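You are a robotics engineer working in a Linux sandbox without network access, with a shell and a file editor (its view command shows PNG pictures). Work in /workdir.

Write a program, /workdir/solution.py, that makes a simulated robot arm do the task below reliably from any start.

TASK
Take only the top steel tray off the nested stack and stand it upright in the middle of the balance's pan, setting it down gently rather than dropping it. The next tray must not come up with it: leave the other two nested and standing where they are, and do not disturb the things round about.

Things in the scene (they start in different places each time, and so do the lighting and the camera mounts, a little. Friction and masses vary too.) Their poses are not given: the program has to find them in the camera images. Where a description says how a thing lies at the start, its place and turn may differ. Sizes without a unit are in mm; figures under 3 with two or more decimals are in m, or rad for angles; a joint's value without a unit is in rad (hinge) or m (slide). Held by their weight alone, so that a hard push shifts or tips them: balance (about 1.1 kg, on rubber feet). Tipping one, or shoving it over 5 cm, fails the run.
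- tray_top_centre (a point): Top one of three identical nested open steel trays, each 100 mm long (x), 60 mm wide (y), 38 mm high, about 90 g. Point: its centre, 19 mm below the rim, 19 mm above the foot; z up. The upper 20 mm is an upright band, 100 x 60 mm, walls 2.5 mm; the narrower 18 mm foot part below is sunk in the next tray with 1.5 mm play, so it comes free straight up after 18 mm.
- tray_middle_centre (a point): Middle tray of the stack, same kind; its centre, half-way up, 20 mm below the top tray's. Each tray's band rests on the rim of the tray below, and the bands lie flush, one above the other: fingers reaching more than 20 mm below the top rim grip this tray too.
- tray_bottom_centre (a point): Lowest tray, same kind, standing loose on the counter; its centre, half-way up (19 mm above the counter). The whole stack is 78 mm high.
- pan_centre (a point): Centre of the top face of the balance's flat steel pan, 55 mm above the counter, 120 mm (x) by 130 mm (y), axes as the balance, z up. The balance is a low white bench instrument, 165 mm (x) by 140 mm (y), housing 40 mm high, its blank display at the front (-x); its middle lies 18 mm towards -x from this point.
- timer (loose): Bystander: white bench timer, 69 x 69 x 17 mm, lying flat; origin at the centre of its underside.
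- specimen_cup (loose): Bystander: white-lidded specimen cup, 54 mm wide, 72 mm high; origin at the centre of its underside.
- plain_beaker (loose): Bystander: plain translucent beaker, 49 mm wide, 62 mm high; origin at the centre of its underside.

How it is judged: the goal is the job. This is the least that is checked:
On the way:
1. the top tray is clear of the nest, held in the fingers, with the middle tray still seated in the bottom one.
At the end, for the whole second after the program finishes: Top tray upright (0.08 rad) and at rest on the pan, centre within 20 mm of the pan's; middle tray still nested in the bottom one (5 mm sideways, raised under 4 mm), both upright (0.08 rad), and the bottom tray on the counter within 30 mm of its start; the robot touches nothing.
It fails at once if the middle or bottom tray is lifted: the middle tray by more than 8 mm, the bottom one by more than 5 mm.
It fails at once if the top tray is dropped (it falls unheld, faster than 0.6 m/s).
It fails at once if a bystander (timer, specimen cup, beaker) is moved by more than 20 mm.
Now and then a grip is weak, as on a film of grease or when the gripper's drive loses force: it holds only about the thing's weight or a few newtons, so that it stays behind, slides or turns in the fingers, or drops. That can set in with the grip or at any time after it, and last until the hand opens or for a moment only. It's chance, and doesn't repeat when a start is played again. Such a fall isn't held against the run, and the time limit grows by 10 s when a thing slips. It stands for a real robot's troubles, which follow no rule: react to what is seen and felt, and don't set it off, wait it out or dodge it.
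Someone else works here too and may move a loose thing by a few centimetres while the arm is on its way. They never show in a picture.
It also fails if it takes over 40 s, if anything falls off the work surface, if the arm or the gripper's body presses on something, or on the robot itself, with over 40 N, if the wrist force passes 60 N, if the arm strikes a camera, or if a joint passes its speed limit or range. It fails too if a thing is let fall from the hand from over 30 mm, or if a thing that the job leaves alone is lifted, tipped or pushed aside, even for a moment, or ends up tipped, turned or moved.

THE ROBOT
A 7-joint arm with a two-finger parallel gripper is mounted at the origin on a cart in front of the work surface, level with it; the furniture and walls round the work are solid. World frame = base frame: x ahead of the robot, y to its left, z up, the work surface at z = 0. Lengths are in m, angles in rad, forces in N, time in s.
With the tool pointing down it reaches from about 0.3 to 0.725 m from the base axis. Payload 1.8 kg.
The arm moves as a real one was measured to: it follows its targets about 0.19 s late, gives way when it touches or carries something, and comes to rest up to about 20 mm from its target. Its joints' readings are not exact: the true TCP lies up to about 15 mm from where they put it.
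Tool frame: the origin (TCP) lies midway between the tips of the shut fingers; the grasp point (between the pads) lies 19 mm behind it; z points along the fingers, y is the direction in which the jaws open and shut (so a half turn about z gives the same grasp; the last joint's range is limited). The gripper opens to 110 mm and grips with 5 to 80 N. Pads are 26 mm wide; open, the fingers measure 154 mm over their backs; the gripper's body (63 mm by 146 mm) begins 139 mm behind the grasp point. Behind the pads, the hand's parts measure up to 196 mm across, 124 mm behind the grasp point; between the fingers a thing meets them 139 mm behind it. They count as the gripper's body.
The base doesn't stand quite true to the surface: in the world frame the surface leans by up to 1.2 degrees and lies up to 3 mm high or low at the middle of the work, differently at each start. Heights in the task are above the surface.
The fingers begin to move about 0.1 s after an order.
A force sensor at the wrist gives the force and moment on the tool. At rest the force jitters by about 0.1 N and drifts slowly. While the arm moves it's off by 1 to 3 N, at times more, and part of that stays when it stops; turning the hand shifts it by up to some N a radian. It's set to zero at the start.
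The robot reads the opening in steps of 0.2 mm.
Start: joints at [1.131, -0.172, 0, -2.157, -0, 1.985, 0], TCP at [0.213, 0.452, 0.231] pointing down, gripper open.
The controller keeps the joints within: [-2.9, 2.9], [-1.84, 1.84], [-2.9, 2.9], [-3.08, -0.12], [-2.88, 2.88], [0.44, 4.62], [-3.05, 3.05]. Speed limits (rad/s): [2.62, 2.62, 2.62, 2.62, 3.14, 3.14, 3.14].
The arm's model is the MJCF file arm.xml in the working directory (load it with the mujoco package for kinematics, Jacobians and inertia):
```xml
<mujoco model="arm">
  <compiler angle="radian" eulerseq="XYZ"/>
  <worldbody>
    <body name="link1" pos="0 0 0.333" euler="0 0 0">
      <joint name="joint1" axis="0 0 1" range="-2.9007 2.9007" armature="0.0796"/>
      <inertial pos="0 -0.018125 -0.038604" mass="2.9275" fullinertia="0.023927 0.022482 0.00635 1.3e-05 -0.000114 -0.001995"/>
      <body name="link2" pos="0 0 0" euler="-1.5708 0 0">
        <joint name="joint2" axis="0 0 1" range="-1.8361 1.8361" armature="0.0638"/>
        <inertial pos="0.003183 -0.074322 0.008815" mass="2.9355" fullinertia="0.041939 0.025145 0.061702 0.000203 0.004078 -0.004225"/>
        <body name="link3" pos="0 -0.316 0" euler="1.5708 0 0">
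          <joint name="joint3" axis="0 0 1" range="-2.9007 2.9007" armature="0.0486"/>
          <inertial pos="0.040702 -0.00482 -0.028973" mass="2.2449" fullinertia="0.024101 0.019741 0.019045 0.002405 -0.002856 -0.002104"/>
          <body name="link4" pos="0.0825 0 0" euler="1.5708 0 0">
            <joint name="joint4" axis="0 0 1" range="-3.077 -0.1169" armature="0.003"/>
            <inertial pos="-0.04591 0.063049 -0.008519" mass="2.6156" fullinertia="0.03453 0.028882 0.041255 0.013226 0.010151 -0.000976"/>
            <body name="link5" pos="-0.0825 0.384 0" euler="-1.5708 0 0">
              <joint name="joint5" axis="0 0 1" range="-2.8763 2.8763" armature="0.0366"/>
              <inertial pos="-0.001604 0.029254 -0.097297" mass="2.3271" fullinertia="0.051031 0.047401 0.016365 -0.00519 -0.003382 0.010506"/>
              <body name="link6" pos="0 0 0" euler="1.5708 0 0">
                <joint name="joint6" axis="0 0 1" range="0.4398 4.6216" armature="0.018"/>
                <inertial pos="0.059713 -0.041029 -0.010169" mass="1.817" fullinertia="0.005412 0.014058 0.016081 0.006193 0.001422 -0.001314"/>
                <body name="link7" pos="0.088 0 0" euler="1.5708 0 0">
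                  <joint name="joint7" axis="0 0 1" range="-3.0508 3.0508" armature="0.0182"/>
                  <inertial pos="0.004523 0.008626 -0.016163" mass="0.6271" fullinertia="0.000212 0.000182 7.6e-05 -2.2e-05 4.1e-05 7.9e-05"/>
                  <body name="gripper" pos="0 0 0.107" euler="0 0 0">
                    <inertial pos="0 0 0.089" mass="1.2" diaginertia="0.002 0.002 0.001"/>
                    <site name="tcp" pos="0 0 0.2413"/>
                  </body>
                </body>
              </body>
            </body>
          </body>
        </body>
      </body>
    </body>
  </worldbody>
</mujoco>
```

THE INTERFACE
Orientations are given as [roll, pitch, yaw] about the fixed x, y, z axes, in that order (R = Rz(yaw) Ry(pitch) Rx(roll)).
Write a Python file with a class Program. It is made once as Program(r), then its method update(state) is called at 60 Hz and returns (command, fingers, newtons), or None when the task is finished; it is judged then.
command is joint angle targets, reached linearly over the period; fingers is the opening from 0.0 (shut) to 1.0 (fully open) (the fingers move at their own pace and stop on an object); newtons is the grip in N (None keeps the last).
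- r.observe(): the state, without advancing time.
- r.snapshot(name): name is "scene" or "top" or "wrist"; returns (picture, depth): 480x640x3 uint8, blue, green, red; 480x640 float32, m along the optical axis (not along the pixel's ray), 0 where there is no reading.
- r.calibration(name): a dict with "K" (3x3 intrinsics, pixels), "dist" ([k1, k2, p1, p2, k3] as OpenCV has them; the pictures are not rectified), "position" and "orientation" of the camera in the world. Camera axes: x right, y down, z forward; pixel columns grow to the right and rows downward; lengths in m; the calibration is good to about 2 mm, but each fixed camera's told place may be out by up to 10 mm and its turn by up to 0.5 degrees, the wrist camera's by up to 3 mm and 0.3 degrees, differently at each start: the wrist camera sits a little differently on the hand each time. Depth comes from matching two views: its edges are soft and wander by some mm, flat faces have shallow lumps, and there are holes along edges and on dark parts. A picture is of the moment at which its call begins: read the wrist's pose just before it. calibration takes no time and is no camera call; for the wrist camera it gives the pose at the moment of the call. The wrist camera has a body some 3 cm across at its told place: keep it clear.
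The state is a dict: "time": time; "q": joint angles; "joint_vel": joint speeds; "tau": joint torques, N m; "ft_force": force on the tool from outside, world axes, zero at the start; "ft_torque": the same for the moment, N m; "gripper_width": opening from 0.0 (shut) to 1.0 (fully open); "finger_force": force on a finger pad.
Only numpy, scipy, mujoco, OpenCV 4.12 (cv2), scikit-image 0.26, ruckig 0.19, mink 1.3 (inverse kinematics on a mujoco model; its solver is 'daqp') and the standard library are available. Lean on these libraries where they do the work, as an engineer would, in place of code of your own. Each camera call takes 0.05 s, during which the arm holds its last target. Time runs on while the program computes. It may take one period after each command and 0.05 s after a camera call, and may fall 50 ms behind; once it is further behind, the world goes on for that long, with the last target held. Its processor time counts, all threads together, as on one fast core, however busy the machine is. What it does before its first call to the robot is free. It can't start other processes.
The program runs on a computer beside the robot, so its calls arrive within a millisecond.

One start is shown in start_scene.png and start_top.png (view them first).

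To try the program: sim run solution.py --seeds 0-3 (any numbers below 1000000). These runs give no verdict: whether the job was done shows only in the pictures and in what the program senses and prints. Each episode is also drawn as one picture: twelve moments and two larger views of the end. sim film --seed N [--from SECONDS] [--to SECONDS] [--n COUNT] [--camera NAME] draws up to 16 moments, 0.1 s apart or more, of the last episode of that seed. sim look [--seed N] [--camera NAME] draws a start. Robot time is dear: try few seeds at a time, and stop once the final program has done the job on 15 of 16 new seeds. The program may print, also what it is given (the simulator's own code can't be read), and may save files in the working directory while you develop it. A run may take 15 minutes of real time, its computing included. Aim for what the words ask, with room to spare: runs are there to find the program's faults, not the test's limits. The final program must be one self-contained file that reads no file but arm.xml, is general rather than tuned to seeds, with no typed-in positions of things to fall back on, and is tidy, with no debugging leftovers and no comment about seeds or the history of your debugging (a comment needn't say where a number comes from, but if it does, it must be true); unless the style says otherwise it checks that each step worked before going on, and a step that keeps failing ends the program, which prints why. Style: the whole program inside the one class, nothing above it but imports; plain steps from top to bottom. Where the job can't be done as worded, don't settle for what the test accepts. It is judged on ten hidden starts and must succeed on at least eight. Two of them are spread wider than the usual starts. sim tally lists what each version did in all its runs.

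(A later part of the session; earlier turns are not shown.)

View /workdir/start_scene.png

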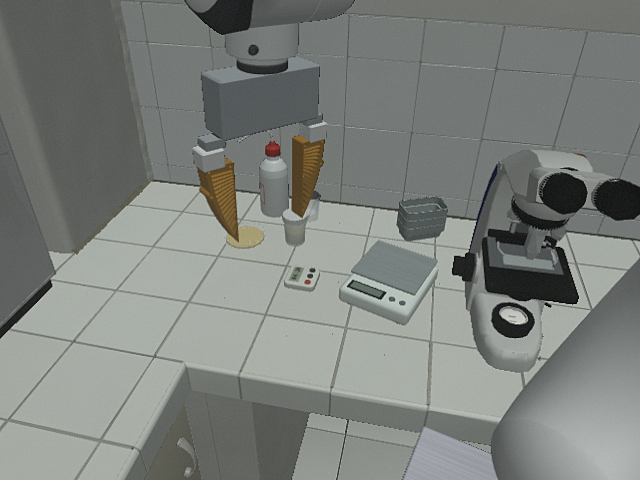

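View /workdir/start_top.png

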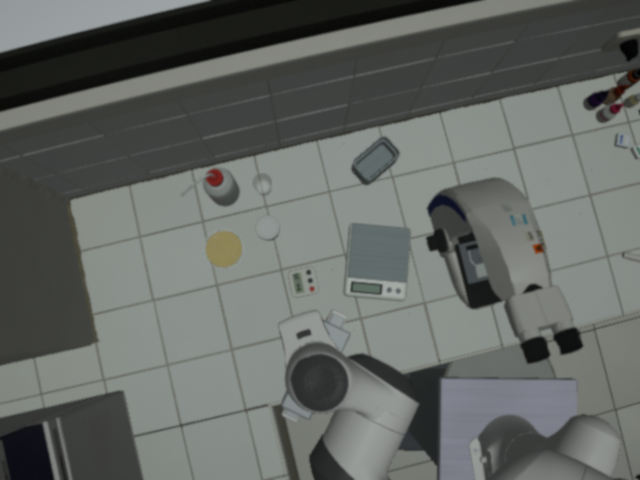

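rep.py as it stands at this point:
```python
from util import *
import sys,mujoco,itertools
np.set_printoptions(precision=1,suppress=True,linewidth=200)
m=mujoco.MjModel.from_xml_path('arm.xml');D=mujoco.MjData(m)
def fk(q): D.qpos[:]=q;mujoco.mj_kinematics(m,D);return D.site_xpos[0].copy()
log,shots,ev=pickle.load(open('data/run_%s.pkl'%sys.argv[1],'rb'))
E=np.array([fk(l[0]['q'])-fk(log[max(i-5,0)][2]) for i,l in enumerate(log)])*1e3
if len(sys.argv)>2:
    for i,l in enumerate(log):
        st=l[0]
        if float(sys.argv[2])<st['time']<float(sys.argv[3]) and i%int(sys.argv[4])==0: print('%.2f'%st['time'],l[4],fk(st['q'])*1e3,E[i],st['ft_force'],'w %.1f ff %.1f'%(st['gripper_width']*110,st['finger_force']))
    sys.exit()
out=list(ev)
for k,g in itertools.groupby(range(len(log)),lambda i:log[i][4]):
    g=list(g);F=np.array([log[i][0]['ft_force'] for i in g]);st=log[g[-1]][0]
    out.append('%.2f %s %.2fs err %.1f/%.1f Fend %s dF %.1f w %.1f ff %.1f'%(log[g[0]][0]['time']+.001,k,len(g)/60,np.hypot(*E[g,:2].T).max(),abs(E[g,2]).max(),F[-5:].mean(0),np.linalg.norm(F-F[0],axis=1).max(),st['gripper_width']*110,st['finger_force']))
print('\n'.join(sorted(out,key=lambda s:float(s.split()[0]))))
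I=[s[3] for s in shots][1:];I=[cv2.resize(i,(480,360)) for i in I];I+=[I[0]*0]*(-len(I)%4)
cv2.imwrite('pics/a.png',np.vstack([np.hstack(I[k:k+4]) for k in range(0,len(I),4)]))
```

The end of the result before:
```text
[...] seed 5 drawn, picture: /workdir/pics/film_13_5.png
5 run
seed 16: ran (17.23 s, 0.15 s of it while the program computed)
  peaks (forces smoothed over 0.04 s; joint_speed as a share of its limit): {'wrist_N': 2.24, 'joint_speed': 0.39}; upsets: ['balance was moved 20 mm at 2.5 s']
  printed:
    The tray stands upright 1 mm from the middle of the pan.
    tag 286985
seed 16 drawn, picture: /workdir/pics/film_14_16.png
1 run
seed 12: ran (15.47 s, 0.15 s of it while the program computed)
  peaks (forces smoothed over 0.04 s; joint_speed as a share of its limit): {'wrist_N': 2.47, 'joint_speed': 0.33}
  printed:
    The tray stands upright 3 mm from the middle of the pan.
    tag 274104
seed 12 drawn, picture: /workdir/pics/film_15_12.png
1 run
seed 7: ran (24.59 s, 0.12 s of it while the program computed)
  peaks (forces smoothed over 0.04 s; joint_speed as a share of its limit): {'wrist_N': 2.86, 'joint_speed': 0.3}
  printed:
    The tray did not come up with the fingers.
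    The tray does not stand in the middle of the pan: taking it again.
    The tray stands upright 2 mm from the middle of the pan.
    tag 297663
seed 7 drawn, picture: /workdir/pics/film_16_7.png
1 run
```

```bash
cd /workdir; for t in 333401 295587 287649 329469 288606 286985 274104; do echo == $t; python3 rep.py $t | grep -E "shift|grasp|carry \[|grip|lift|set_down|fit" | cut -c1-190; done; python3 rep.py 297663|cut -c1-190; python3 rep.py 297663 6.5 10 4
```

View /workdir/pics/film_16_7.png

View /workdir/pics/film_13_4.png

```text
== 333401
0.00 shift [ 1.6  1.5 -0.2]
1.30 grasp [ 650.1  273.3   56.  3158.2 -132.3  783.1] 0.06 1 room 31
4.08   fit (array([658.3, 251.3,  55.7,  -8.2,  18.4, 676.3]), 'h 60.0', 'in tool', array([ -20.8,   20.3,   72. , 3102.2, -148.2,  111.5]))
4.08 grasp [ 658.3  251.4   61.9 3132.3 -122.8  677.5] 0.06 1 room 32
5.84   fit (array([658. , 252.7,  55.8, -10.8,  16.6, 672.3]), 'h 60.0', 'in tool', array([  -4.6,   -1.2,   31.4, 3137.5, -140.7,    4.3]))
6.86   fit (array([657.8, 253.4,  56. , -12.3,  19. , 680.8]), 'h 60.0', 'in tool', array([  -0.6,   -0.9,    5.8, 3138.9, -142.2,   -8.4]))
6.86 grip 0.40s err 0.3/0.2 Fend [-0.3 -0.1  0. ] dF 0.5 w 66.6 ff 0.0
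7.31 grip/wait 0.35s err 0.3/0.2 Fend [-0.5  0.   0.1] dF 0.6 w 57.6 ff 25.0
7.66 lift/move 0.35s err 0.4/2.7 Fend [-0.3 -0.2 -0.6] dF 1.3 w 57.6 ff 25.0
8.01 lift/wait 0.35s err 0.3/2.8 Fend [-0.6 -0.1 -0.6] dF 0.9 w 57.6 ff 25.0
8.36 lift/move 1.43s err 0.6/2.0 Fend [-0.4 -0.   0.7] dF 2.1 w 57.6 ff 25.0
9.79 lift/wait 0.15s err 0.3/2.0 Fend [-0.8 -0.1 -0.8] dF 1.2 w 57.6 ff 25.0
9.94   fit (array([657.6, 253.5, 111.7, -10.9,  19. , 675.2]), 'h 115.8', 'in tool', array([  -0.6,   -0.5,    5.8, 3138.8, -142.6,   -3.3]))
9.94 carry [ 450.2  358.9  112.7 3137.  -126.4  672.9] 1
11.62   fit (array([450. , 357.7, 108.2,  -8.5,  14.2, 674.7]), 'h 112.3', 'in tool', array([  -0.4,   -0.4,    5.8, 3138.7, -142.4,   -5.6]))
11.63 set_down/move 0.58s err 3.3/2.2 Fend [ 0.  -0.5 -1.5] dF 2.5 w 57.6 ff 25.0
12.26 set_down/settle/wait 0.12s err 3.4/1.1 Fend [-0.3 -0.3 -0.7] dF 1.4 w 57.6 ff 25.0
12.38 set_down/settle 0.17s err 2.4/1.1 Fend [-0.7 -0.1 -0.4] dF 1.2 w 57.6 ff 25.0
12.54 set_down/move 0.83s err 1.2/1.4 Fend [-0.4 -0.   0.2] dF 4.2 w 57.6 ff 25.0
13.38 set_down/wait 0.15s err 0.7/1.6 Fend [-0.7 -0.3  1.1] dF 2.5 w 57.6 ff 25.0
15.03   fit (array([468. , 342.8,  73.6, -12.7,  12.9, 668.6]), 'h 75.5', 'in tool', array([  -8. ,    1.8,   75.2, 3130.1, -144.1,    3.9]))
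== 295587
0.00 shift [ 2.  -0.8  0. ]
1.30 grasp [ 396.   372.4   66.3 3154.2  -13.8  392.6] 0.06 1 room 40
3.23   fit (array([393.6, 365.2,  58.9, -13. , -16.7, 307.8]), 'h 59.6', 'in tool', array([  -5.1,    4.3,   81.7, 3116. ,    4. ,   83.3]))
3.23 grasp [ 393.5  365.2   63.9 3137.2  -18.1  307.8] 0.06 1 room 40
4.99   fit (array([392.5, 367. ,  58.7,  -4.1, -18.5, 306.5]), 'h 59.6', 'in tool', array([  -1.1,   -1.4,   31. , 3139.6,    0.2,    0.5]))
6.03   fit (array([392. , 367.6,  58.7,  -0.9, -16.1, 320.5]), 'h 59.6', 'in tool', array([   -0.3,    -0.6,     4.9, -3139.2,    -1.2,   -14.2]))
6.03 grip 0.40s err 0.1/0.2 Fend [-0.4 -0.4  0.2] dF 0.3 w 66.6 ff 0.0
6.48 grip/wait 0.35s err 0.1/0.2 Fend [-0.4 -0.4  0.4] dF 0.3 w 57.6 ff 25.0
6.83 lift/move 0.35s err 0.4/2.2 Fend [-0.2 -0.4 -0.7] dF 1.6 w 57.6 ff 25.0
7.18 lift/wait 0.35s err 0.5/2.3 Fend [-0.4 -0.2 -0.9] dF 1.0 w 57.6 ff 25.0
7.53 lift/move 1.43s err 0.7/1.9 Fend [-0.1 -0.3  0. ] dF 2.7 w 57.6 ff 25.0
8.96 lift/wait 0.15s err 0.5/1.9 Fend [-0.  -0.4 -1. ] dF 0.9 w 57.6 ff 25.0
9.11   fit (array([391.4, 366.7, 114.5,  -4.9, -15. , 321.8]), 'h 115.4', 'in tool', array([  -0.5,   -0.3,    4.9, 3141.5,   -3. ,  -15.9]))
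9.11 carry [ 610.5  288.3  119.6 3139.   -20.2  306.6] 1
10.84   fit (array([611.7, 288.2, 113.7,  -6.4, -18.1, 318.6]), 'h 111.0', 'in tool', array([  -0.3,   -0.4,    5. , 3141.1,   -1.2,  -11.2]))
10.84 carry [ 628.9  268.   117.7 3151.8  -16.  -871.6] 2
13.32   fit (array([ 628.6,  268.5,  112.9,   11.5,  -11.7, -866.6]), 'h 112.9', 'in tool', array([   -0.2,    -0.3,     5. , -3140.1,    -3.4,    -7.7]))
13.33 set_down/move 0.62s err 1.0/1.9 Fend [-0.6  0.  -2.2] dF 1.6 w 57.6 ff 25.0
13.99 set_down/settle/wait 0.12s err 0.5/1.8 Fend [-0.7 -0.2 -1.3] dF 1.0 w 57.6 ff 25.0
14.11 set_down/move 0.82s err 0.9/1.3 Fend [-0.8 -0.2 -1. ] dF 1.0 w 57.6 ff 25.0
14.93 set_down/wait 0.15s err 0.5/1.2 Fend [-1.1 -0.2  1.1] dF 4.0 w 57.6 ff 25.0
16.57   fit (array([ 629.3,  265.8,   74.4,   -6.3,   15.8, 2280.4]), 'h 75.0', 'in tool', array([   0.8,   -0.4,   75.8, 3139.7,   -0.1, 3128.6]))
== 287649
0.00 shift [-0.3 -0.5  1.7]
1.30 grasp [ 577.9  313.6   65.4 3124.2    0.7 1570.8] 0.06 1 room 40
3.77   fit (array([ 580.2,  313.2,   60.9,  -27.1,   13.3, 1555.6]), 'h 59.7', 'in tool', array([  -0.5,    1.5,   78.8, 3130.5,  -13.9,   16.4]))
3.77 grasp [ 580.   313.2   65.9 3109.7   10.8 1555.4] 0.06 1 room 40
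5.58   fit (array([ 579.7,  315. ,   60.7,  -31.8,   13. , 1562.2]), 'h 59.5', 'in tool', array([    1.6,    -1.3,    30.6, -3141.5,    -2.4,    -6.1]))
6.62   fit (array([ 579.4,  315.8,   60.6,  -32.8,   10. , 1560.4]), 'h 59.5', 'in tool', array([   0.8,   -0.3,    4.8, 3140.7,    0.2,   -0.7]))
6.62 grip 0.40s err 0.1/0.2 Fend [-0.3  0.1 -0. ] dF 0.3 w 66.6 ff 0.0
7.07 grip/wait 0.35s err 0.1/0.2 Fend [-0.3  0.   0.2] dF 1.0 w 57.6 ff 25.0
7.42 lift/move 0.35s err 0.4/2.8 Fend [-0.2 -0.  -1.1] dF 1.7 w 57.6 ff 25.0
7.77 lift/wait 0.35s err 0.3/2.9 Fend [-0.1 -0.1 -1.3] dF 0.5 w 57.6 ff 25.0
8.12 lift/move 1.43s err 0.6/2.0 Fend [-0.2 -0.4  0.2] dF 2.3 w 57.6 ff 25.0
9.55 lift/wait 0.15s err 0.7/2.0 Fend [-0.1 -0.1 -1.3] dF 1.3 w 57.6 ff 25.0
9.70   fit (array([ 578.2,  315.1,  116.9,  -28.6,   15.3, 1564.7]), 'h 115.8', 'in tool', array([    0.5,    -0.8,     4.8, -3137.1,    -3. ,    -2.6]))
9.70 carry [ 388.7  315.1  116.9 3105.5    6.5 1561.9] 1
11.28   fit (array([ 387. ,  314.8,  113.2,  -35.2,    3.5, 1565.3]), 'h 118.1', 'in tool', array([    0.8,    -0.8,     4.8, -3139.8,    -0.2,    -4.9]))
11.28 set_down/move 0.63s err 2.2/1.9 Fend [ 0.1  1.1 -2.8] dF 2.2 w 57.6 ff 25.0
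12.02 set_down/settle/wait 0.12s err 1.1/1.3 Fend [-0.3 -0.3 -1.6] dF 1.2 w 57.6 ff 25.0
12.13 set_down/settle 0.03s err 1.1/0.7 Fend [ 0.1 -0.2 -1.4] dF 0.2 w 57.6 ff 25.0
12.17 set_down/move 0.80s err 1.4/1.3 Fend [-0.1  0.2 -1.5] dF 0.8 w 57.6 ff 25.0
12.97 set_down/wait 0.15s err 0.6/1.3 Fend [-0.5 -0.1  0.1] dF 5.0 w 57.6 ff 25.0
14.62   fit (array([ 383.6,  337. ,   72.1,  -26.6,    7.7, 1557.1]), 'h 75.0', 'in tool', array([    0.9,    -1.8,    75.2, -3132.5,     1.2,     2.8]))
== 329469
0.00 shift [-0.8 -0.4 -2. ]
1.30 grasp [ 354.1  305.6   59.  3149.5  -10.2 2618. ] 0.06 1 room 40
4.55   fit (array([ 369.5,  295.9,   65. ,   16.3,   12.1, 2603.6]), 'h 59.6', 'in tool', array([  -18.2,     1.1,    89. , -3135.6,   -23.6,    16.8]))
4.55 grasp [ 369.5  296.    70.  3152.4   10.  2603.7] 0.06 1 room 40
6.02   fit (array([ 367.9,  297.4,   64.7,   11.8,   11.6, 2599.7]), 'h 59.6', 'in tool', array([    1.7,    -0.3,    31.3, -3138.5,    -3.8,     3.3]))
7.05   fit (array([ 367.3,  298.1,   64.6,    9.8,   11.3, 2601.8]), 'h 59.6', 'in tool', array([   0.8,    0.1,    4.9, 3141.4,   -3. ,   -2.4]))
7.05 grip 0.40s err 0.2/0.2 Fend [ 1.5 -0.4  0.1] dF 0.3 w 66.6 ff 0.0
7.50 grip/wait 0.35s err 0.2/0.2 Fend [ 1.7 -0.3  0.2] dF 0.4 w 57.6 ff 25.0
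7.85 lift/move 0.35s err 0.3/2.2 Fend [ 1.6 -0.3 -1.4] dF 1.7 w 57.6 ff 25.0
8.20 lift/wait 0.35s err 0.8/2.2 Fend [ 1.2  0.2 -1.2] dF 0.8 w 57.6 ff 25.0
8.55 lift/move 1.43s err 0.7/1.9 Fend [ 1.1 -0.4  0.2] dF 2.5 w 57.6 ff 25.0
9.98 lift/wait 0.15s err 0.4/1.8 Fend [ 1.2  0.1 -1.2] dF 1.4 w 57.6 ff 25.0
10.13   fit (array([ 366.7,  297.3,  120.3,   12.2,   10.2, 2609.3]), 'h 115.3', 'in tool', array([    0.8,    -0.4,     5. , -3140.5,    -0.2,   -10.1]))
10.13 carry [ 458.9  489.6  111.7 3150.3    8.4 2599.8] 1
11.73   fit (array([ 459.8,  490.2,  105.2,   11. ,   12.2, 2608. ]), 'h 102.4', 'in tool', array([   0.8,   -0.6,    5. , 3141.2,    0.2,   -7.4]))
11.73 set_down/move 0.55s err 2.0/1.8 Fend [ 2.1 -0.4 -2. ] dF 2.0 w 57.6 ff 25.0
12.33 set_down/settle/wait 0.12s err 0.3/1.6 Fend [ 1.6 -0.4 -0.9] dF 1.1 w 57.6 ff 25.0
12.45 set_down/settle 0.55s err 1.5/1.6 Fend [ 1.2 -0.1 -0.8] dF 0.4 w 57.6 ff 25.0
13.00 set_down/move 0.83s err 1.3/1.6 Fend [ 1.3 -0.2 -1.2] dF 0.7 w 57.6 ff 25.0
13.83 set_down/wait 0.15s err 0.6/1.0 Fend [ 1.3 -0.1  0.8] dF 4.2 w 57.6 ff 25.0
15.50   fit (array([ 480. ,  476.5,   79. ,    8.1,   18. , 2596.7]), 'h 74.8', 'in tool', array([  -0.5,    0.7,   76.4, 3140.2,   -2.2,    2.2]))
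== 288606
0.00 shift [-2.1 -1.1 -1.2]
1.30 grasp [ 544.   350.9   58.1 3151.8  -14.7  916.2] 0.06 1 room 40
3.72   fit (array([549.9, 344.7,  57.5,  -8.7,  -8.4, 900.1]), 'h 59.7', 'in tool', array([  -1.8,    7.3,   74.7, 3122.9,   -6.1,   16.4]))
3.72 grasp [ 549.9  344.7   62.5 3131.7  -10.4  900.1] 0.06 1 room 40
5.18   fit (array([549.2, 345.9,  57.5, -10.1, -10.7, 907.7]), 'h 59.7', 'in tool', array([  -0.1,   -1.2,   30.4, 3138.5,   -0.7,   -7.3]))
6.20   fit (array([549. , 346.6,  57.6, -11.5,  -9. , 907.9]), 'h 59.7', 'in tool', array([   0.2,   -0.6,    4.7, 3139.2,   -1.8,   -3.6]))
6.20 grip 0.40s err 0.2/0.2 Fend [ 0.5 -0.1 -0.1] dF 0.4 w 66.6 ff 0.0
6.65 grip/wait 0.35s err 0.2/0.2 Fend [ 0.6 -0.2 -0. ] dF 0.5 w 57.6 ff 25.0
7.00 lift/move 0.35s err 0.5/2.9 Fend [ 0.4 -0.3 -1.1] dF 1.4 w 57.6 ff 25.0
7.35 lift/wait 0.35s err 0.4/3.1 Fend [ 0.2 -0.3 -1.3] dF 0.8 w 57.6 ff 25.0
7.70 lift/move 1.43s err 0.6/2.1 Fend [0.2 0.1 0.4] dF 1.9 w 57.6 ff 25.0
9.13 lift/wait 0.15s err 0.3/2.0 Fend [ 0.7  0.2 -0.9] dF 1.3 w 57.6 ff 25.0
9.28   fit (array([548.6, 345.8, 113.6, -12.6,  -8.6, 919.2]), 'h 115.7', 'in tool', array([   0.1,   -0.2,    4.8, 3138.7,   -1.9,  -11.7]))
9.28 carry [ 342.   384.8  110.5 3135.6  -12.7  907.8] 1
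10.95   fit (array([341.8, 383.8, 106.9,  -5.3, -16.1, 911. ]), 'h 111.7', 'in tool', array([    0.2,    -0.3,     4.7, -3141.1,     1.1,    -5.1]))
10.95 set_down/move 0.57s err 1.6/2.2 Fend [ 0.9 -0.1 -2.1] dF 1.7 w 57.6 ff 25.0
11.62 set_down/settle/wait 0.12s err 0.5/1.1 Fend [ 0.5 -0.  -0.8] dF 1.4 w 57.6 ff 25.0
11.73 set_down/move 0.80s err 0.4/1.8 Fend [ 0.5 -0.1 -1.3] dF 1.0 w 57.6 ff 25.0
12.53 set_down/wait 0.15s err 0.6/0.9 Fend [ 0.1 -0.5  0.6] dF 4.3 w 57.6 ff 25.0
14.18   fit (array([352.7, 380. ,  73.1,  -8.5, -14.9, 909. ]), 'h 75.2', 'in tool', array([   0.5,    1.1,   75.6, 3140.4,    1. ,   -2.9]))
== 286985
0.00 shift [1.4 0.2 2.1]
1.30 grasp [ 632.7  257.9   68.  3153.8  145.6 2488.8] 0.06 1 room 40
4.02   fit (array([ 644.7,  258. ,   66.4,    5.6,   23.7, 2571. ]), 'h 59.5', 'in tool', array([   2.1,    7.2,   76.2, 3122.5,  119.1,  -81. ]))
4.02 grasp [ 644.6  258.1   72.6 3153.6  162.7 2572.8] 0.06 1 room 35
5.78   fit (array([ 644.1,  259.3,   66. ,   10.5,   27.3, 2583.4]), 'h 59.4', 'in tool', array([   6.3,    0.2,   31.4, 3139.3,  135.6,  -10.3]))
6.82   fit (array([ 643.5,  260. ,   65.9,   10.7,   25.2, 2569.8]), 'h 59.5', 'in tool', array([    1.6,     0.1,     6. , -3139.8,   136.8,    13.8]))
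6.82 grip 0.40s err 0.2/0.2 Fend [0.9 0.3 0.1] dF 0.4 w 66.6 ff 0.0
7.27 grip/wait 0.35s err 0.2/0.2 Fend [0.7 0.5 0.2] dF 0.6 w 57.6 ff 25.0
7.62 lift/move 0.35s err 0.3/2.8 Fend [ 1.1  0.3 -0.9] dF 1.3 w 57.6 ff 25.0
7.97 lift/wait 0.35s err 0.4/2.9 Fend [ 0.8  0.5 -0.7] dF 0.7 w 57.6 ff 25.0
8.32 lift/move 1.43s err 1.6/2.2 Fend [0.3 0.8 0.4] dF 2.2 w 57.6 ff 25.0
9.75 lift/wait 0.15s err 1.0/2.2 Fend [ 0.8  0.6 -0.6] dF 1.3 w 57.6 ff 25.0
9.90   fit (array([ 643.1,  259.1,  122.3,    8.5,   25.6, 2575. ]), 'h 115.8', 'in tool', array([   1.7,   -0.3,    6.1, 3138.7,  139.3,    9. ]))
9.90 carry [ 456.8  387.1  120.3 3157.   160.6 2585.6] 1
11.47   fit (array([ 455.7,  386.9,  114.8,   10.1,   22.2, 2574.5]), 'h 113.3', 'in tool', array([   1.6,   -0.5,    6.1, 3140.1,  137.2,    7.2]))
11.47 carry [ 493.8  389.3  125.5 3148.2  159.3 2584.8] 1
12.37   fit (array([ 493.3,  388.6,  118.5,    9.8,   24.3, 2576.4]), 'h 112.0', 'in tool', array([    1.6,    -0.5,     6.1, -3138.6,   139.4,     9.2]))
12.37 set_down/move 0.62s err 1.5/2.4 Fend [ 0.5  0.5 -2.2] dF 2.5 w 57.6 ff 25.0
13.03 set_down/settle/wait 0.12s err 1.6/2.1 Fend [ 0.7  0.6 -1. ] dF 1.2 w 57.6 ff 25.0
13.15 set_down/settle 0.12s err 1.2/1.9 Fend [ 1.   0.6 -0.8] dF 0.8 w 57.6 ff 25.0
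13.27 set_down/move 0.83s err 0.9/1.2 Fend [ 0.7  0.4 -0.2] dF 3.3 w 57.6 ff 25.0
14.10 set_down/wait 0.15s err 0.4/1.4 Fend [0.6 0.5 1.1] dF 1.9 w 57.6 ff 25.0
15.75   fit (array([ 495. ,  387.1,   80.9,    5.6,   22.2, 2571.9]), 'h 74.7', 'in tool', array([   11.8,     1. ,    75.1, -3138.9,   144.8,    11. ]))
== 274104
0.00 shift [-0.6 -0.3  1.6]
1.30 grasp [ 437.9  476.5   64.3 3129.7  -11.9  523.7] 0.06 1 room 40
3.35   fit (array([446.3, 463.6,  61.4, -30.8, -12.2, 564.4]), 'h 59.9', 'in tool', array([  -0.5,   15.1,   77.4, 3121.8,    0.6,  -42.4]))
3.35 grasp [ 446.2  463.7   66.4 3110.3  -13.8  564.7] 0.06 1 room 40
5.15   fit (array([445.5, 464.6,  61.3, -24.8, -10. , 571.5]), 'h 59.9', 'in tool', array([   -0.8,    -1.3,    30.5, -3135. ,    -4. ,    -8.2]))
6.18   fit (array([445.2, 464.9,  61.4, -35.4, -12.1, 572.7]), 'h 59.8', 'in tool', array([  -0.2,   -0.5,    4.8, 3136.7,   -1.9,   -1.3]))
6.18 grip 0.40s err 0.1/0.2 Fend [-0.1  0.5  0.2] dF 0.4 w 66.6 ff 0.0
6.63 grip/wait 0.35s err 0.1/0.2 Fend [0.1 0.5 0.4] dF 0.3 w 57.6 ff 25.0
6.98 lift/move 0.35s err 0.4/2.9 Fend [-0.4  0.4 -0.7] dF 1.6 w 57.6 ff 25.0
7.33 lift/wait 0.35s err 0.3/3.0 Fend [-0.4  0.2 -0.5] dF 0.8 w 57.6 ff 25.0
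7.68 lift/move 1.43s err 0.7/2.0 Fend [-0.1  0.6  0.6] dF 2.0 w 57.6 ff 25.0
9.12 lift/wait 0.15s err 0.7/2.0 Fend [-0.2  0.3 -0.5] dF 1.4 w 57.6 ff 25.0
9.27   fit (array([444.6, 464.7, 117.3, -33.9, -13.2, 573.2]), 'h 115.8', 'in tool', array([  -0.3,   -0.7,    4.8, 3140.9,   -1.6,   -0.7]))
9.27 carry [ 380.5  312.1  117.7 3112.1  -15.9  572. ] 1
10.67   fit (array([378.9, 311.2, 113.8, -28.8, -14.5, 567.7]), 'h 111.4', 'in tool', array([   -0.4,    -0.6,     4.7, -3140.9,    -4. ,     5.6]))
10.67 set_down/move 0.60s err 1.7/2.6 Fend [-0.1 -0.2 -2.2] dF 2.4 w 57.6 ff 25.0
11.32 set_down/settle/wait 0.12s err 1.0/1.4 Fend [-0.8  0.4 -0.7] dF 1.7 w 57.6 ff 25.0
11.43 set_down/settle 0.05s err 1.0/1.3 Fend [-0.5  0.1 -0.7] dF 0.3 w 57.6 ff 25.0
11.48 set_down/move 0.83s err 0.9/1.4 Fend [-0.4  0.2 -0.7] dF 1.5 w 57.6 ff 25.0
12.32 set_down/wait 0.15s err 0.6/1.6 Fend [-0.8  0.   1. ] dF 4.0 w 57.6 ff 25.0
13.97   fit (array([392.4, 296.9,  76.9, -33.3,  -7.8, 569.1]), 'h 75.3', 'in tool', array([   0.2,   -1.7,   75.6, 3138.9,   -7.3,    5.2]))
0.00 shift [0.1 0.4 0.8]
0.00 survey/move 1.10s err 1.8/3.6 Fend [-0.7  0.4 -0.3] dF 2.5 w 110.0 ff 0.0
1.15 survey/wait 0.15s err 0.7/1.2 Fend [-0.   0.1 -0.1] dF 0.8 w 110.0 ff 0.0
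1.30   match 0.78 [278.  334.8] 0.26
1.30   match 0.93 [602.  318.8] 1.83
1.30 grasp [ 601.9  318.7   66.1 3121.2  -10.5 1832.7] 0.06 1 room 38
1.30 approach/follow/move 2.38s err 3.8/1.2 Fend [ 0.2 -0.1 -0.4] dF 3.1 w 110.0 ff 0.0
3.73 approach/settle/wait 0.12s err 3.0/0.9 Fend [-0.7  0.1 -0.4] dF 0.6 w 110.0 ff 0.0
3.85   match 1.00 [605.5 308.8] 1.70
3.85   fit (array([ 604.9,  310.8,   61.4,  -31.7,    9.2, 1759.2]), 'h 59.7', 'in tool', array([  -6.8,   -0.4,   78.8, 3129.4,  -17.7,   76.3]))
3.85 grasp [ 604.8  310.8   66.4 3116.9    7.3 1759.1] 0.06 1 room 38
3.85 approach/move 0.77s err 1.8/2.8 Fend [-0.7  0.3 -1.1] dF 2.2 w 81.9 ff 0.0
4.67 approach/settle/wait 0.12s err 1.3/2.1 Fend [-0.4  0.5  0.3] dF 0.7 w 81.9 ff 0.0
4.78 approach/settle 0.88s err 1.7/0.6 Fend [-0.5  0.3  0.3] dF 0.6 w 81.9 ff 0.0
5.67   match 1.00 [603.9 311.3] 1.83
5.67   fit (array([ 603.7,  312.3,   61.4,  -23.2,    5.5, 1752.4]), 'h 59.8', 'in tool', array([    1.5,    -1.6,    30.4, -3140.5,    -0. ,     6.9]))
5.67 approach/move 0.85s err 1.2/1.5 Fend [-0.5  0.3  0. ] dF 1.0 w 81.9 ff 0.0
6.57 approach/settle/wait 0.12s err 0.2/0.4 Fend [-0.1  0.2  0.8] dF 1.6 w 81.9 ff 0.0
6.68   match 1.00 [603.9 311.9] 1.83
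6.68   fit (array([ 603.4,  313. ,   61.4,  -26. ,    6.8, 1751.3]), 'h 59.7', 'in tool', array([   0.8,   -0.2,    4.8, 3139.9,   -0.8,    1. ]))
6.68 grip 0.40s err 0.1/0.3 Fend [-0.1  0.2  0.5] dF 0.4 w 66.6 ff 0.0
7.13 grip/wait 0.35s err 0.1/0.3 Fend [0.  0.3 0.7] dF 0.7 w 59.2 ff 5.1
7.48 lift/move 0.35s err 0.4/2.1 Fend [ 0.   0.5 -0.1] dF 0.9 w 59.2 ff 4.0
7.83 lift/wait 0.35s err 0.4/2.1 Fend [-0.2  0.4 -0.4] dF 0.6 w 59.2 ff 4.0
8.18 lift/move 0.68s err 0.4/1.2 Fend [-0.4  0.3  0.3] dF 3.7 w 1.3 ff 0.0
8.87 withdraw 0.25s err 0.3/1.1 Fend [-0.3  0.5 -0.3] dF 1.0 w 27.9 ff 0.0
9.12 withdraw/wait 0.30s err 0.3/1.1 Fend [-0.3  0.4 -0.3] dF 0.3 w 81.7 ff 0.0
9.42 withdraw/move 0.82s err 0.6/2.9 Fend [-0.6  0.2  0.7] dF 2.2 w 81.9 ff 0.0
10.23 find_tray_again/settle/wait 0.12s err 1.1/2.0 Fend [-0.5  0.3 -0.3] dF 0.9 w 81.9 ff 0.0
10.35   match 0.26 [741.9 140.9] 0.26
10.35   match 1.00 [608.1 309.8] 1.83
10.35   match 1.00 [608.1 309.8] 1.70
10.35   fit (array([ 607.8,  310.8,   61.5,  -21.7,    9.5, 1751. ]), 'h 59.7', 'in tool', array([   -1.1,     3.3,    91.2, -3140.1,    -1.3,    -0.1]))
10.35 grasp [ 607.7  310.9   66.5 3116.9    7.3 1750.9] 0.06 1 room 35
10.35 approach/follow/move 0.45s err 1.4/1.9 Fend [-0.5  0.4 -0.1] dF 1.7 w 81.9 ff 0.0
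10.91 approach/settle/wait 0.12s err 0.5/0.8 Fend [ 0.   0.5 -0.1] dF 0.5 w 81.9 ff 0.0
11.03   match 1.00 [608.4 309.8] 1.70
11.03   fit (array([ 608. ,  311.5,   61.5,  -27.2,    7.5, 1754.3]), 'h 59.8', 'in tool', array([   0.6,    0.2,   80.1, 3137.9,    0.6,   -6.4]))
11.03 grasp [ 607.9  311.5   66.5 3117.     7.3 1754.2] 0.06 1 room 35
11.03 approach/move 0.77s err 0.6/2.3 Fend [-0.4  0.1 -1.3] dF 2.1 w 81.9 ff 0.0
11.84 approach/settle/wait 0.12s err 0.8/1.3 Fend [-0.5  0.5 -0. ] dF 0.8 w 81.9 ff 0.0
11.96 approach/settle 0.88s err 0.9/1.0 Fend [-0.2  0.2 -0.1] dF 0.6 w 81.9 ff 0.0
12.84   match 1.00 [607.  310.5] 1.83
12.84   fit (array([ 606.8,  313. ,   61.4,  -31. ,    8.1, 1751.5]), 'h 59.6', 'in tool', array([   1.3,   -1.7,   30.8, 3136.4,   -1.4,    2.1]))
12.84 approach/move 0.87s err 1.4/1.7 Fend [-0.6 -0.1 -0.9] dF 1.4 w 81.9 ff 0.0
13.76 approach/settle/wait 0.12s err 0.3/0.2 Fend [-0.5  0.1  0.1] dF 1.2 w 81.9 ff 0.0
13.88   match 1.00 [607.3 312. ] 1.83
13.88   fit (array([ 606.5,  313.8,   61.4,  -24.6,    7.5, 1756.1]), 'h 59.6', 'in tool', array([   1. ,   -0.2,    4.9, 3141.4,   -0.9,   -0.7]))
13.88 grip 0.40s err 0.2/0.1 Fend [-0.5  0.1  0. ] dF 0.5 w 66.6 ff 0.0
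14.33 grip/wait 0.35s err 0.2/0.1 Fend [-0.4  0.1  0.1] dF 0.9 w 57.1 ff 25.0
14.68 lift/move 0.35s err 0.3/3.0 Fend [-0.3 -0.1 -1.2] dF 1.6 w 57.1 ff 25.0
15.03 lift/wait 0.35s err 0.3/3.2 Fend [-0.1 -0.1 -1. ] dF 0.7 w 57.1 ff 25.0
15.38 lift/move 1.43s err 0.5/2.1 Fend [-0.   0.3 -0.1] dF 1.8 w 57.1 ff 25.0
16.81 lift/wait 0.15s err 0.3/2.1 Fend [-0.2  0.1 -1.2] dF 1.7 w 57.1 ff 25.0
16.96   fit (array([ 605.3,  313.5,  117.5,  -24.9,    7.2, 1751.7]), 'h 115.7', 'in tool', array([    0.9,    -0.6,     4.9, -3141.6,     0.2,    -0.4]))
16.96 carry [ 278.6  334.1  115.4 3116.9    6.8 1751.4] 1
16.96 carry/follow/move 2.10s err 3.8/2.5 Fend [-1.1  0.1 -1.4] dF 2.6 w 57.1 ff 25.0
19.11 carry/settle/wait 0.12s err 1.8/1.2 Fend [ 0.1 -0.  -1.5] dF 1.0 w 57.1 ff 25.0
19.23   fit (array([ 276.7,  333.9,  111.4,  -27.1,    4.5, 1748.9]), 'h 118.0', 'in tool', array([   1. ,   -0.5,    4.8, 3141.2,    0.7,    1.6]))
19.23   match 0.40 [287.  333.8] 0.26
19.23 set_down/move 0.62s err 2.2/2.4 Fend [ 0.1  0.4 -2.4] dF 2.0 w 57.1 ff 25.0
19.89 set_down/settle/wait 0.12s err 1.5/1.4 Fend [-0.6  0.2 -1.2] dF 1.5 w 57.1 ff 25.0
20.01 set_down/settle 0.50s err 1.8/1.3 Fend [-0.4  0.3 -1.1] dF 1.1 w 57.1 ff 25.0
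20.51 set_down/move 0.83s err 1.4/0.8 Fend [-0.5  0.1 -0.9] dF 0.6 w 57.1 ff 25.0
21.34 set_down/wait 0.15s err 0.6/1.2 Fend [-0.6 -0.2  1.5] dF 2.6 w 57.1 ff 25.0
21.49 withdraw 0.25s err 0.6/0.1 Fend [-0.4  0.1  0.4] dF 1.3 w 65.7 ff 0.0
21.74 withdraw/wait 0.30s err 0.6/0.1 Fend [-0.4  0.2  0.3] dF 0.3 w 81.9 ff 0.0
22.04 withdraw/move 0.83s err 0.9/2.2 Fend [-0.3  0.3  1.2] dF 2.1 w 81.9 ff 0.0
22.88 find_tray_again/settle/wait 0.12s err 1.0/1.1 Fend [-0.5  0.1  0.2] dF 0.8 w 81.9 ff 0.0
22.99 find_tray_again/settle 0.13s err 1.1/0.4 Fend [-0.5  0.2  0. ] dF 0.5 w 81.9 ff 0.0
23.12   match 0.35 [163.3 319.5] 1.70
23.12   match 0.15 [411.5 500.5] 0.00
23.12   match 0.29 [236. 348.] 1.57
23.12   match 1.00 [290. 330.] 1.83
23.12   match 0.98 [290. 333.] 1.70
23.12   fit (array([ 289.6,  332.1,   73.4,  -26.3,   -1.5, 1748.9]), 'h 75.2', 'in tool', array([   0.2,    0.5,   74.8, 3139.9,    2.8,    2.6]))
23.18   match 0.54 [288.1 331.8] 0.26
6.53 approach/move [603.3 312.1  66.8] [-0.2 -0.1 -0.2] [-0.5  0.2 -0.3] w 81.9 ff 0.0
6.60 approach/settle/wait [603.4 312.2  66.1] [-0.1 -0.1 -0.3] [-0.2  0.1  0.2] w 81.9 ff 0.0
6.67 approach/settle/wait [603.6 312.3  66.1] [ 0.  -0.  -0.3] [0.  0.4 0.6] w 81.9 ff 0.0
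6.78 grip [603.6 312.3  66.1] [ 0.   0.  -0.2] [-0.1  0.2  0.5] w 81.9 ff 0.0
6.85 grip [603.6 312.3  66.1] [ 0.   0.  -0.3] [-0.1  0.2  0.4] w 81.9 ff 0.0
6.92 grip [603.6 312.3  66.1] [ 0.   0.  -0.3] [0.  0.4 0.6] w 79.4 ff 0.0
6.98 grip [603.6 312.3  66.1] [-0.   0.  -0.3] [-0.   0.2  0.7] w 75.6 ff 0.0
7.05 grip [603.6 312.3  66.1] [ 0.   0.  -0.3] [-0.1  0.3  0.4] w 71.1 ff 0.0
7.12 grip [603.6 312.3  66.1] [ 0.   0.  -0.3] [0.  0.2 0.5] w 66.6 ff 0.0
7.18 grip/wait [603.6 312.3  66.1] [ 0.   0.  -0.3] [0.1 0.1 0.7] w 62.1 ff 0.0
7.25 grip/wait [603.6 312.3  66.1] [ 0.   0.  -0.3] [0.  0.3 0.9] w 57.6 ff 24.7
7.32 grip/wait [603.6 312.3  66.1] [ 0.   0.  -0.3] [0.1 0.3 0.9] w 57.6 ff 25.0
7.38 grip/wait [603.6 312.3  66.1] [ 0.1  0.  -0.3] [0.1 0.5 0.8] w 57.6 ff 25.0
7.45 grip/wait [603.6 312.3  66.1] [ 0.1  0.  -0.3] [0.  0.2 0.7] w 58.9 ff 6.3
7.52 lift/move [603.6 312.3  66.1] [ 0.1  0.  -0.3] [0.2 0.5 0.7] w 59.2 ff 4.1
7.58 lift/move [603.6 312.3  66.1] [ 0.   0.  -0.3] [-0.   0.4  0.5] w 59.2 ff 4.0
7.65 lift/move [603.6 312.3  66.2] [ 0.1  0.1 -0.8] [ 0.1  0.3 -0.5] w 59.2 ff 4.0
7.72 lift/move [603.8 312.5  66.8] [ 0.3  0.2 -1.5] [-0.1  0.4 -0. ] w 59.2 ff 4.0
7.78 lift/move [603.8 312.6  67.6] [ 0.3  0.3 -2. ] [ 0.1  0.4 -0.5] w 59.2 ff 4.0
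7.85 lift/wait [603.7 312.6  68.3] [ 0.3  0.3 -2. ] [0.2 0.6 0. ] w 59.2 ff 4.0
7.92 lift/wait [603.7 312.5  68.7] [ 0.2  0.3 -1.7] [-0.1  0.4 -0.2] w 59.2 ff 4.0
7.98 lift/wait [603.6 312.5  69.1] [ 0.1  0.2 -1.3] [-0.1  0.2 -0.2] w 59.2 ff 4.0
8.05 lift/wait [603.5 312.5  69.5] [ 0.1  0.2 -0.8] [-0.2  0.3 -0.1] w 59.2 ff 4.0
8.12 lift/wait [603.5 312.4  70. ] [ 0.1  0.2 -0.4] [-0.3  0.4 -0.5] w 59.2 ff 4.0
8.18 lift/move [603.5 312.4  70.2] [ 0.   0.1 -0.2] [-0.2  0.1 -0.6] w 59.2 ff 4.0
8.25 lift/move [603.5 312.4  70.2] [ 0.   0.1 -0.2] [-0.1  0.2 -0.5] w 59.2 ff 4.0
8.32 lift/move [603.5 312.4  70.3] [ 0.1  0.1 -0.3] [-0.5  0.2 -0.9] w 59.2 ff 4.0
8.38 lift/move [603.5 312.4  70.9] [ 0.   0.1 -0.9] [ 0.   0.2 -1.2] w 58.9 ff 4.0
8.45 lift/move [603.3 312.3  72.6] [-0.   0.1 -1.2] [-0.1  0.4 -0.7] w 58.9 ff 4.0
8.52 lift/move [603.3 312.3  74.6] [-0.  -0.  -1.2] [-0.3  0.2 -0.4] w 58.7 ff 4.0
8.58 lift/move [603.3 312.3  76.8] [-0.  -0.  -0.9] [-0.1  0.4  0.1] w 58.0 ff 4.0
8.65 lift/move [603.2 312.3  79.2] [ 0.  -0.  -0.6] [-0.1  0.3 -0.4] w 56.9 ff 4.0
8.72 lift/move [602.8 312.2  81.7] [-0.4 -0.1 -0.1] [-0.2 -0.1 -0.5] w 21.1 ff 0.0
8.78 lift/move [602.8 312.3  84.2] [-0.3 -0.   0.4] [-0.5 -0.3  0.3] w 5.2 ff 0.0
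8.85 lift/move [603.  312.4  86.1] [-0.1  0.1  1. ] [-0.2  0.6  0.5] w 1.3 ff 0.0
8.92 withdraw [603.  312.4  86.5] [-0.1  0.1  1.1] [-0.1  0.2 -0.2] w 0.4 ff 0.0
8.98 withdraw [602.8 312.3  86.5] [-0.3  0.   1.1] [-0.2  0.5 -0.2] w 0.7 ff 0.0
9.05 withdraw [602.8 312.3  86.5] [-0.3  0.   1.1] [-0.2  0.5 -0.4] w 12.8 ff 0.0
9.12 withdraw/wait [602.8 312.3  86.4] [-0.3 -0.   1.1] [-0.3  0.3 -0.4] w 33.3 ff 0.0
9.18 withdraw/wait [602.8 312.3  86.5] [-0.3 -0.   1.1] [-0.2  0.5 -0.4] w 55.8 ff 0.0
9.25 withdraw/wait [602.8 312.3  86.5] [-0.3  0.   1.1] [-0.3  0.5 -0.3] w 74.7 ff 0.0
9.32 withdraw/wait [602.8 312.3  86.5] [-0.3  0.   1.1] [-0.5  0.4 -0.5] w 80.1 ff 0.0
9.38 withdraw/wait [602.8 312.3  86.5] [-0.3 -0.   1.1] [-0.4  0.5 -0.3] w 81.7 ff 0.0
9.45 withdraw/move [602.8 312.3  86.5] [-0.3  0.   1.1] [-0.5  0.5 -0.3] w 81.9 ff 0.0
9.52 withdraw/move [602.8 312.3  86.5] [-0.3  0.   1. ] [-0.4  0.3 -0.3] w 81.9 ff 0.0
9.58 withdraw/move [602.9 312.4  86.6] [-0.2  0.   0.5] [-0.4  0.5 -0.8] w 81.9 ff 0.0
9.65 withdraw/move [603.1 312.5  87.8] [ 0.   0.2 -0.6] [-0.6  0.4 -1.2] w 81.9 ff 0.0
9.72 withdraw/move [603.2 312.5  91.7] [ 0.1  0.2 -2. ] [-0.4  0.  -1.9] w 81.9 ff 0.0
9.78 withdraw/move [603.3 312.5  99.2] [ 0.2  0.2 -2.7] [-0.4  0.7 -2.6] w 81.9 ff 0.0
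9.85 withdraw/move [603.4 312.4 109.6] [ 0.3  0.1 -2.4] [ 0.3  0.7 -1. ] w 81.9 ff 0.0
9.92 withdraw/move [603.5 312.4 121.6] [ 0.5  0.1 -1.1] [ 0.2 -0.3 -0.1] w 81.9 ff 0.0
9.98 withdraw/move [603.6 312.3 133.7] [ 0.5 -0.   0.6] [0.3 0.4 0.1] w 81.9 ff 0.0
```

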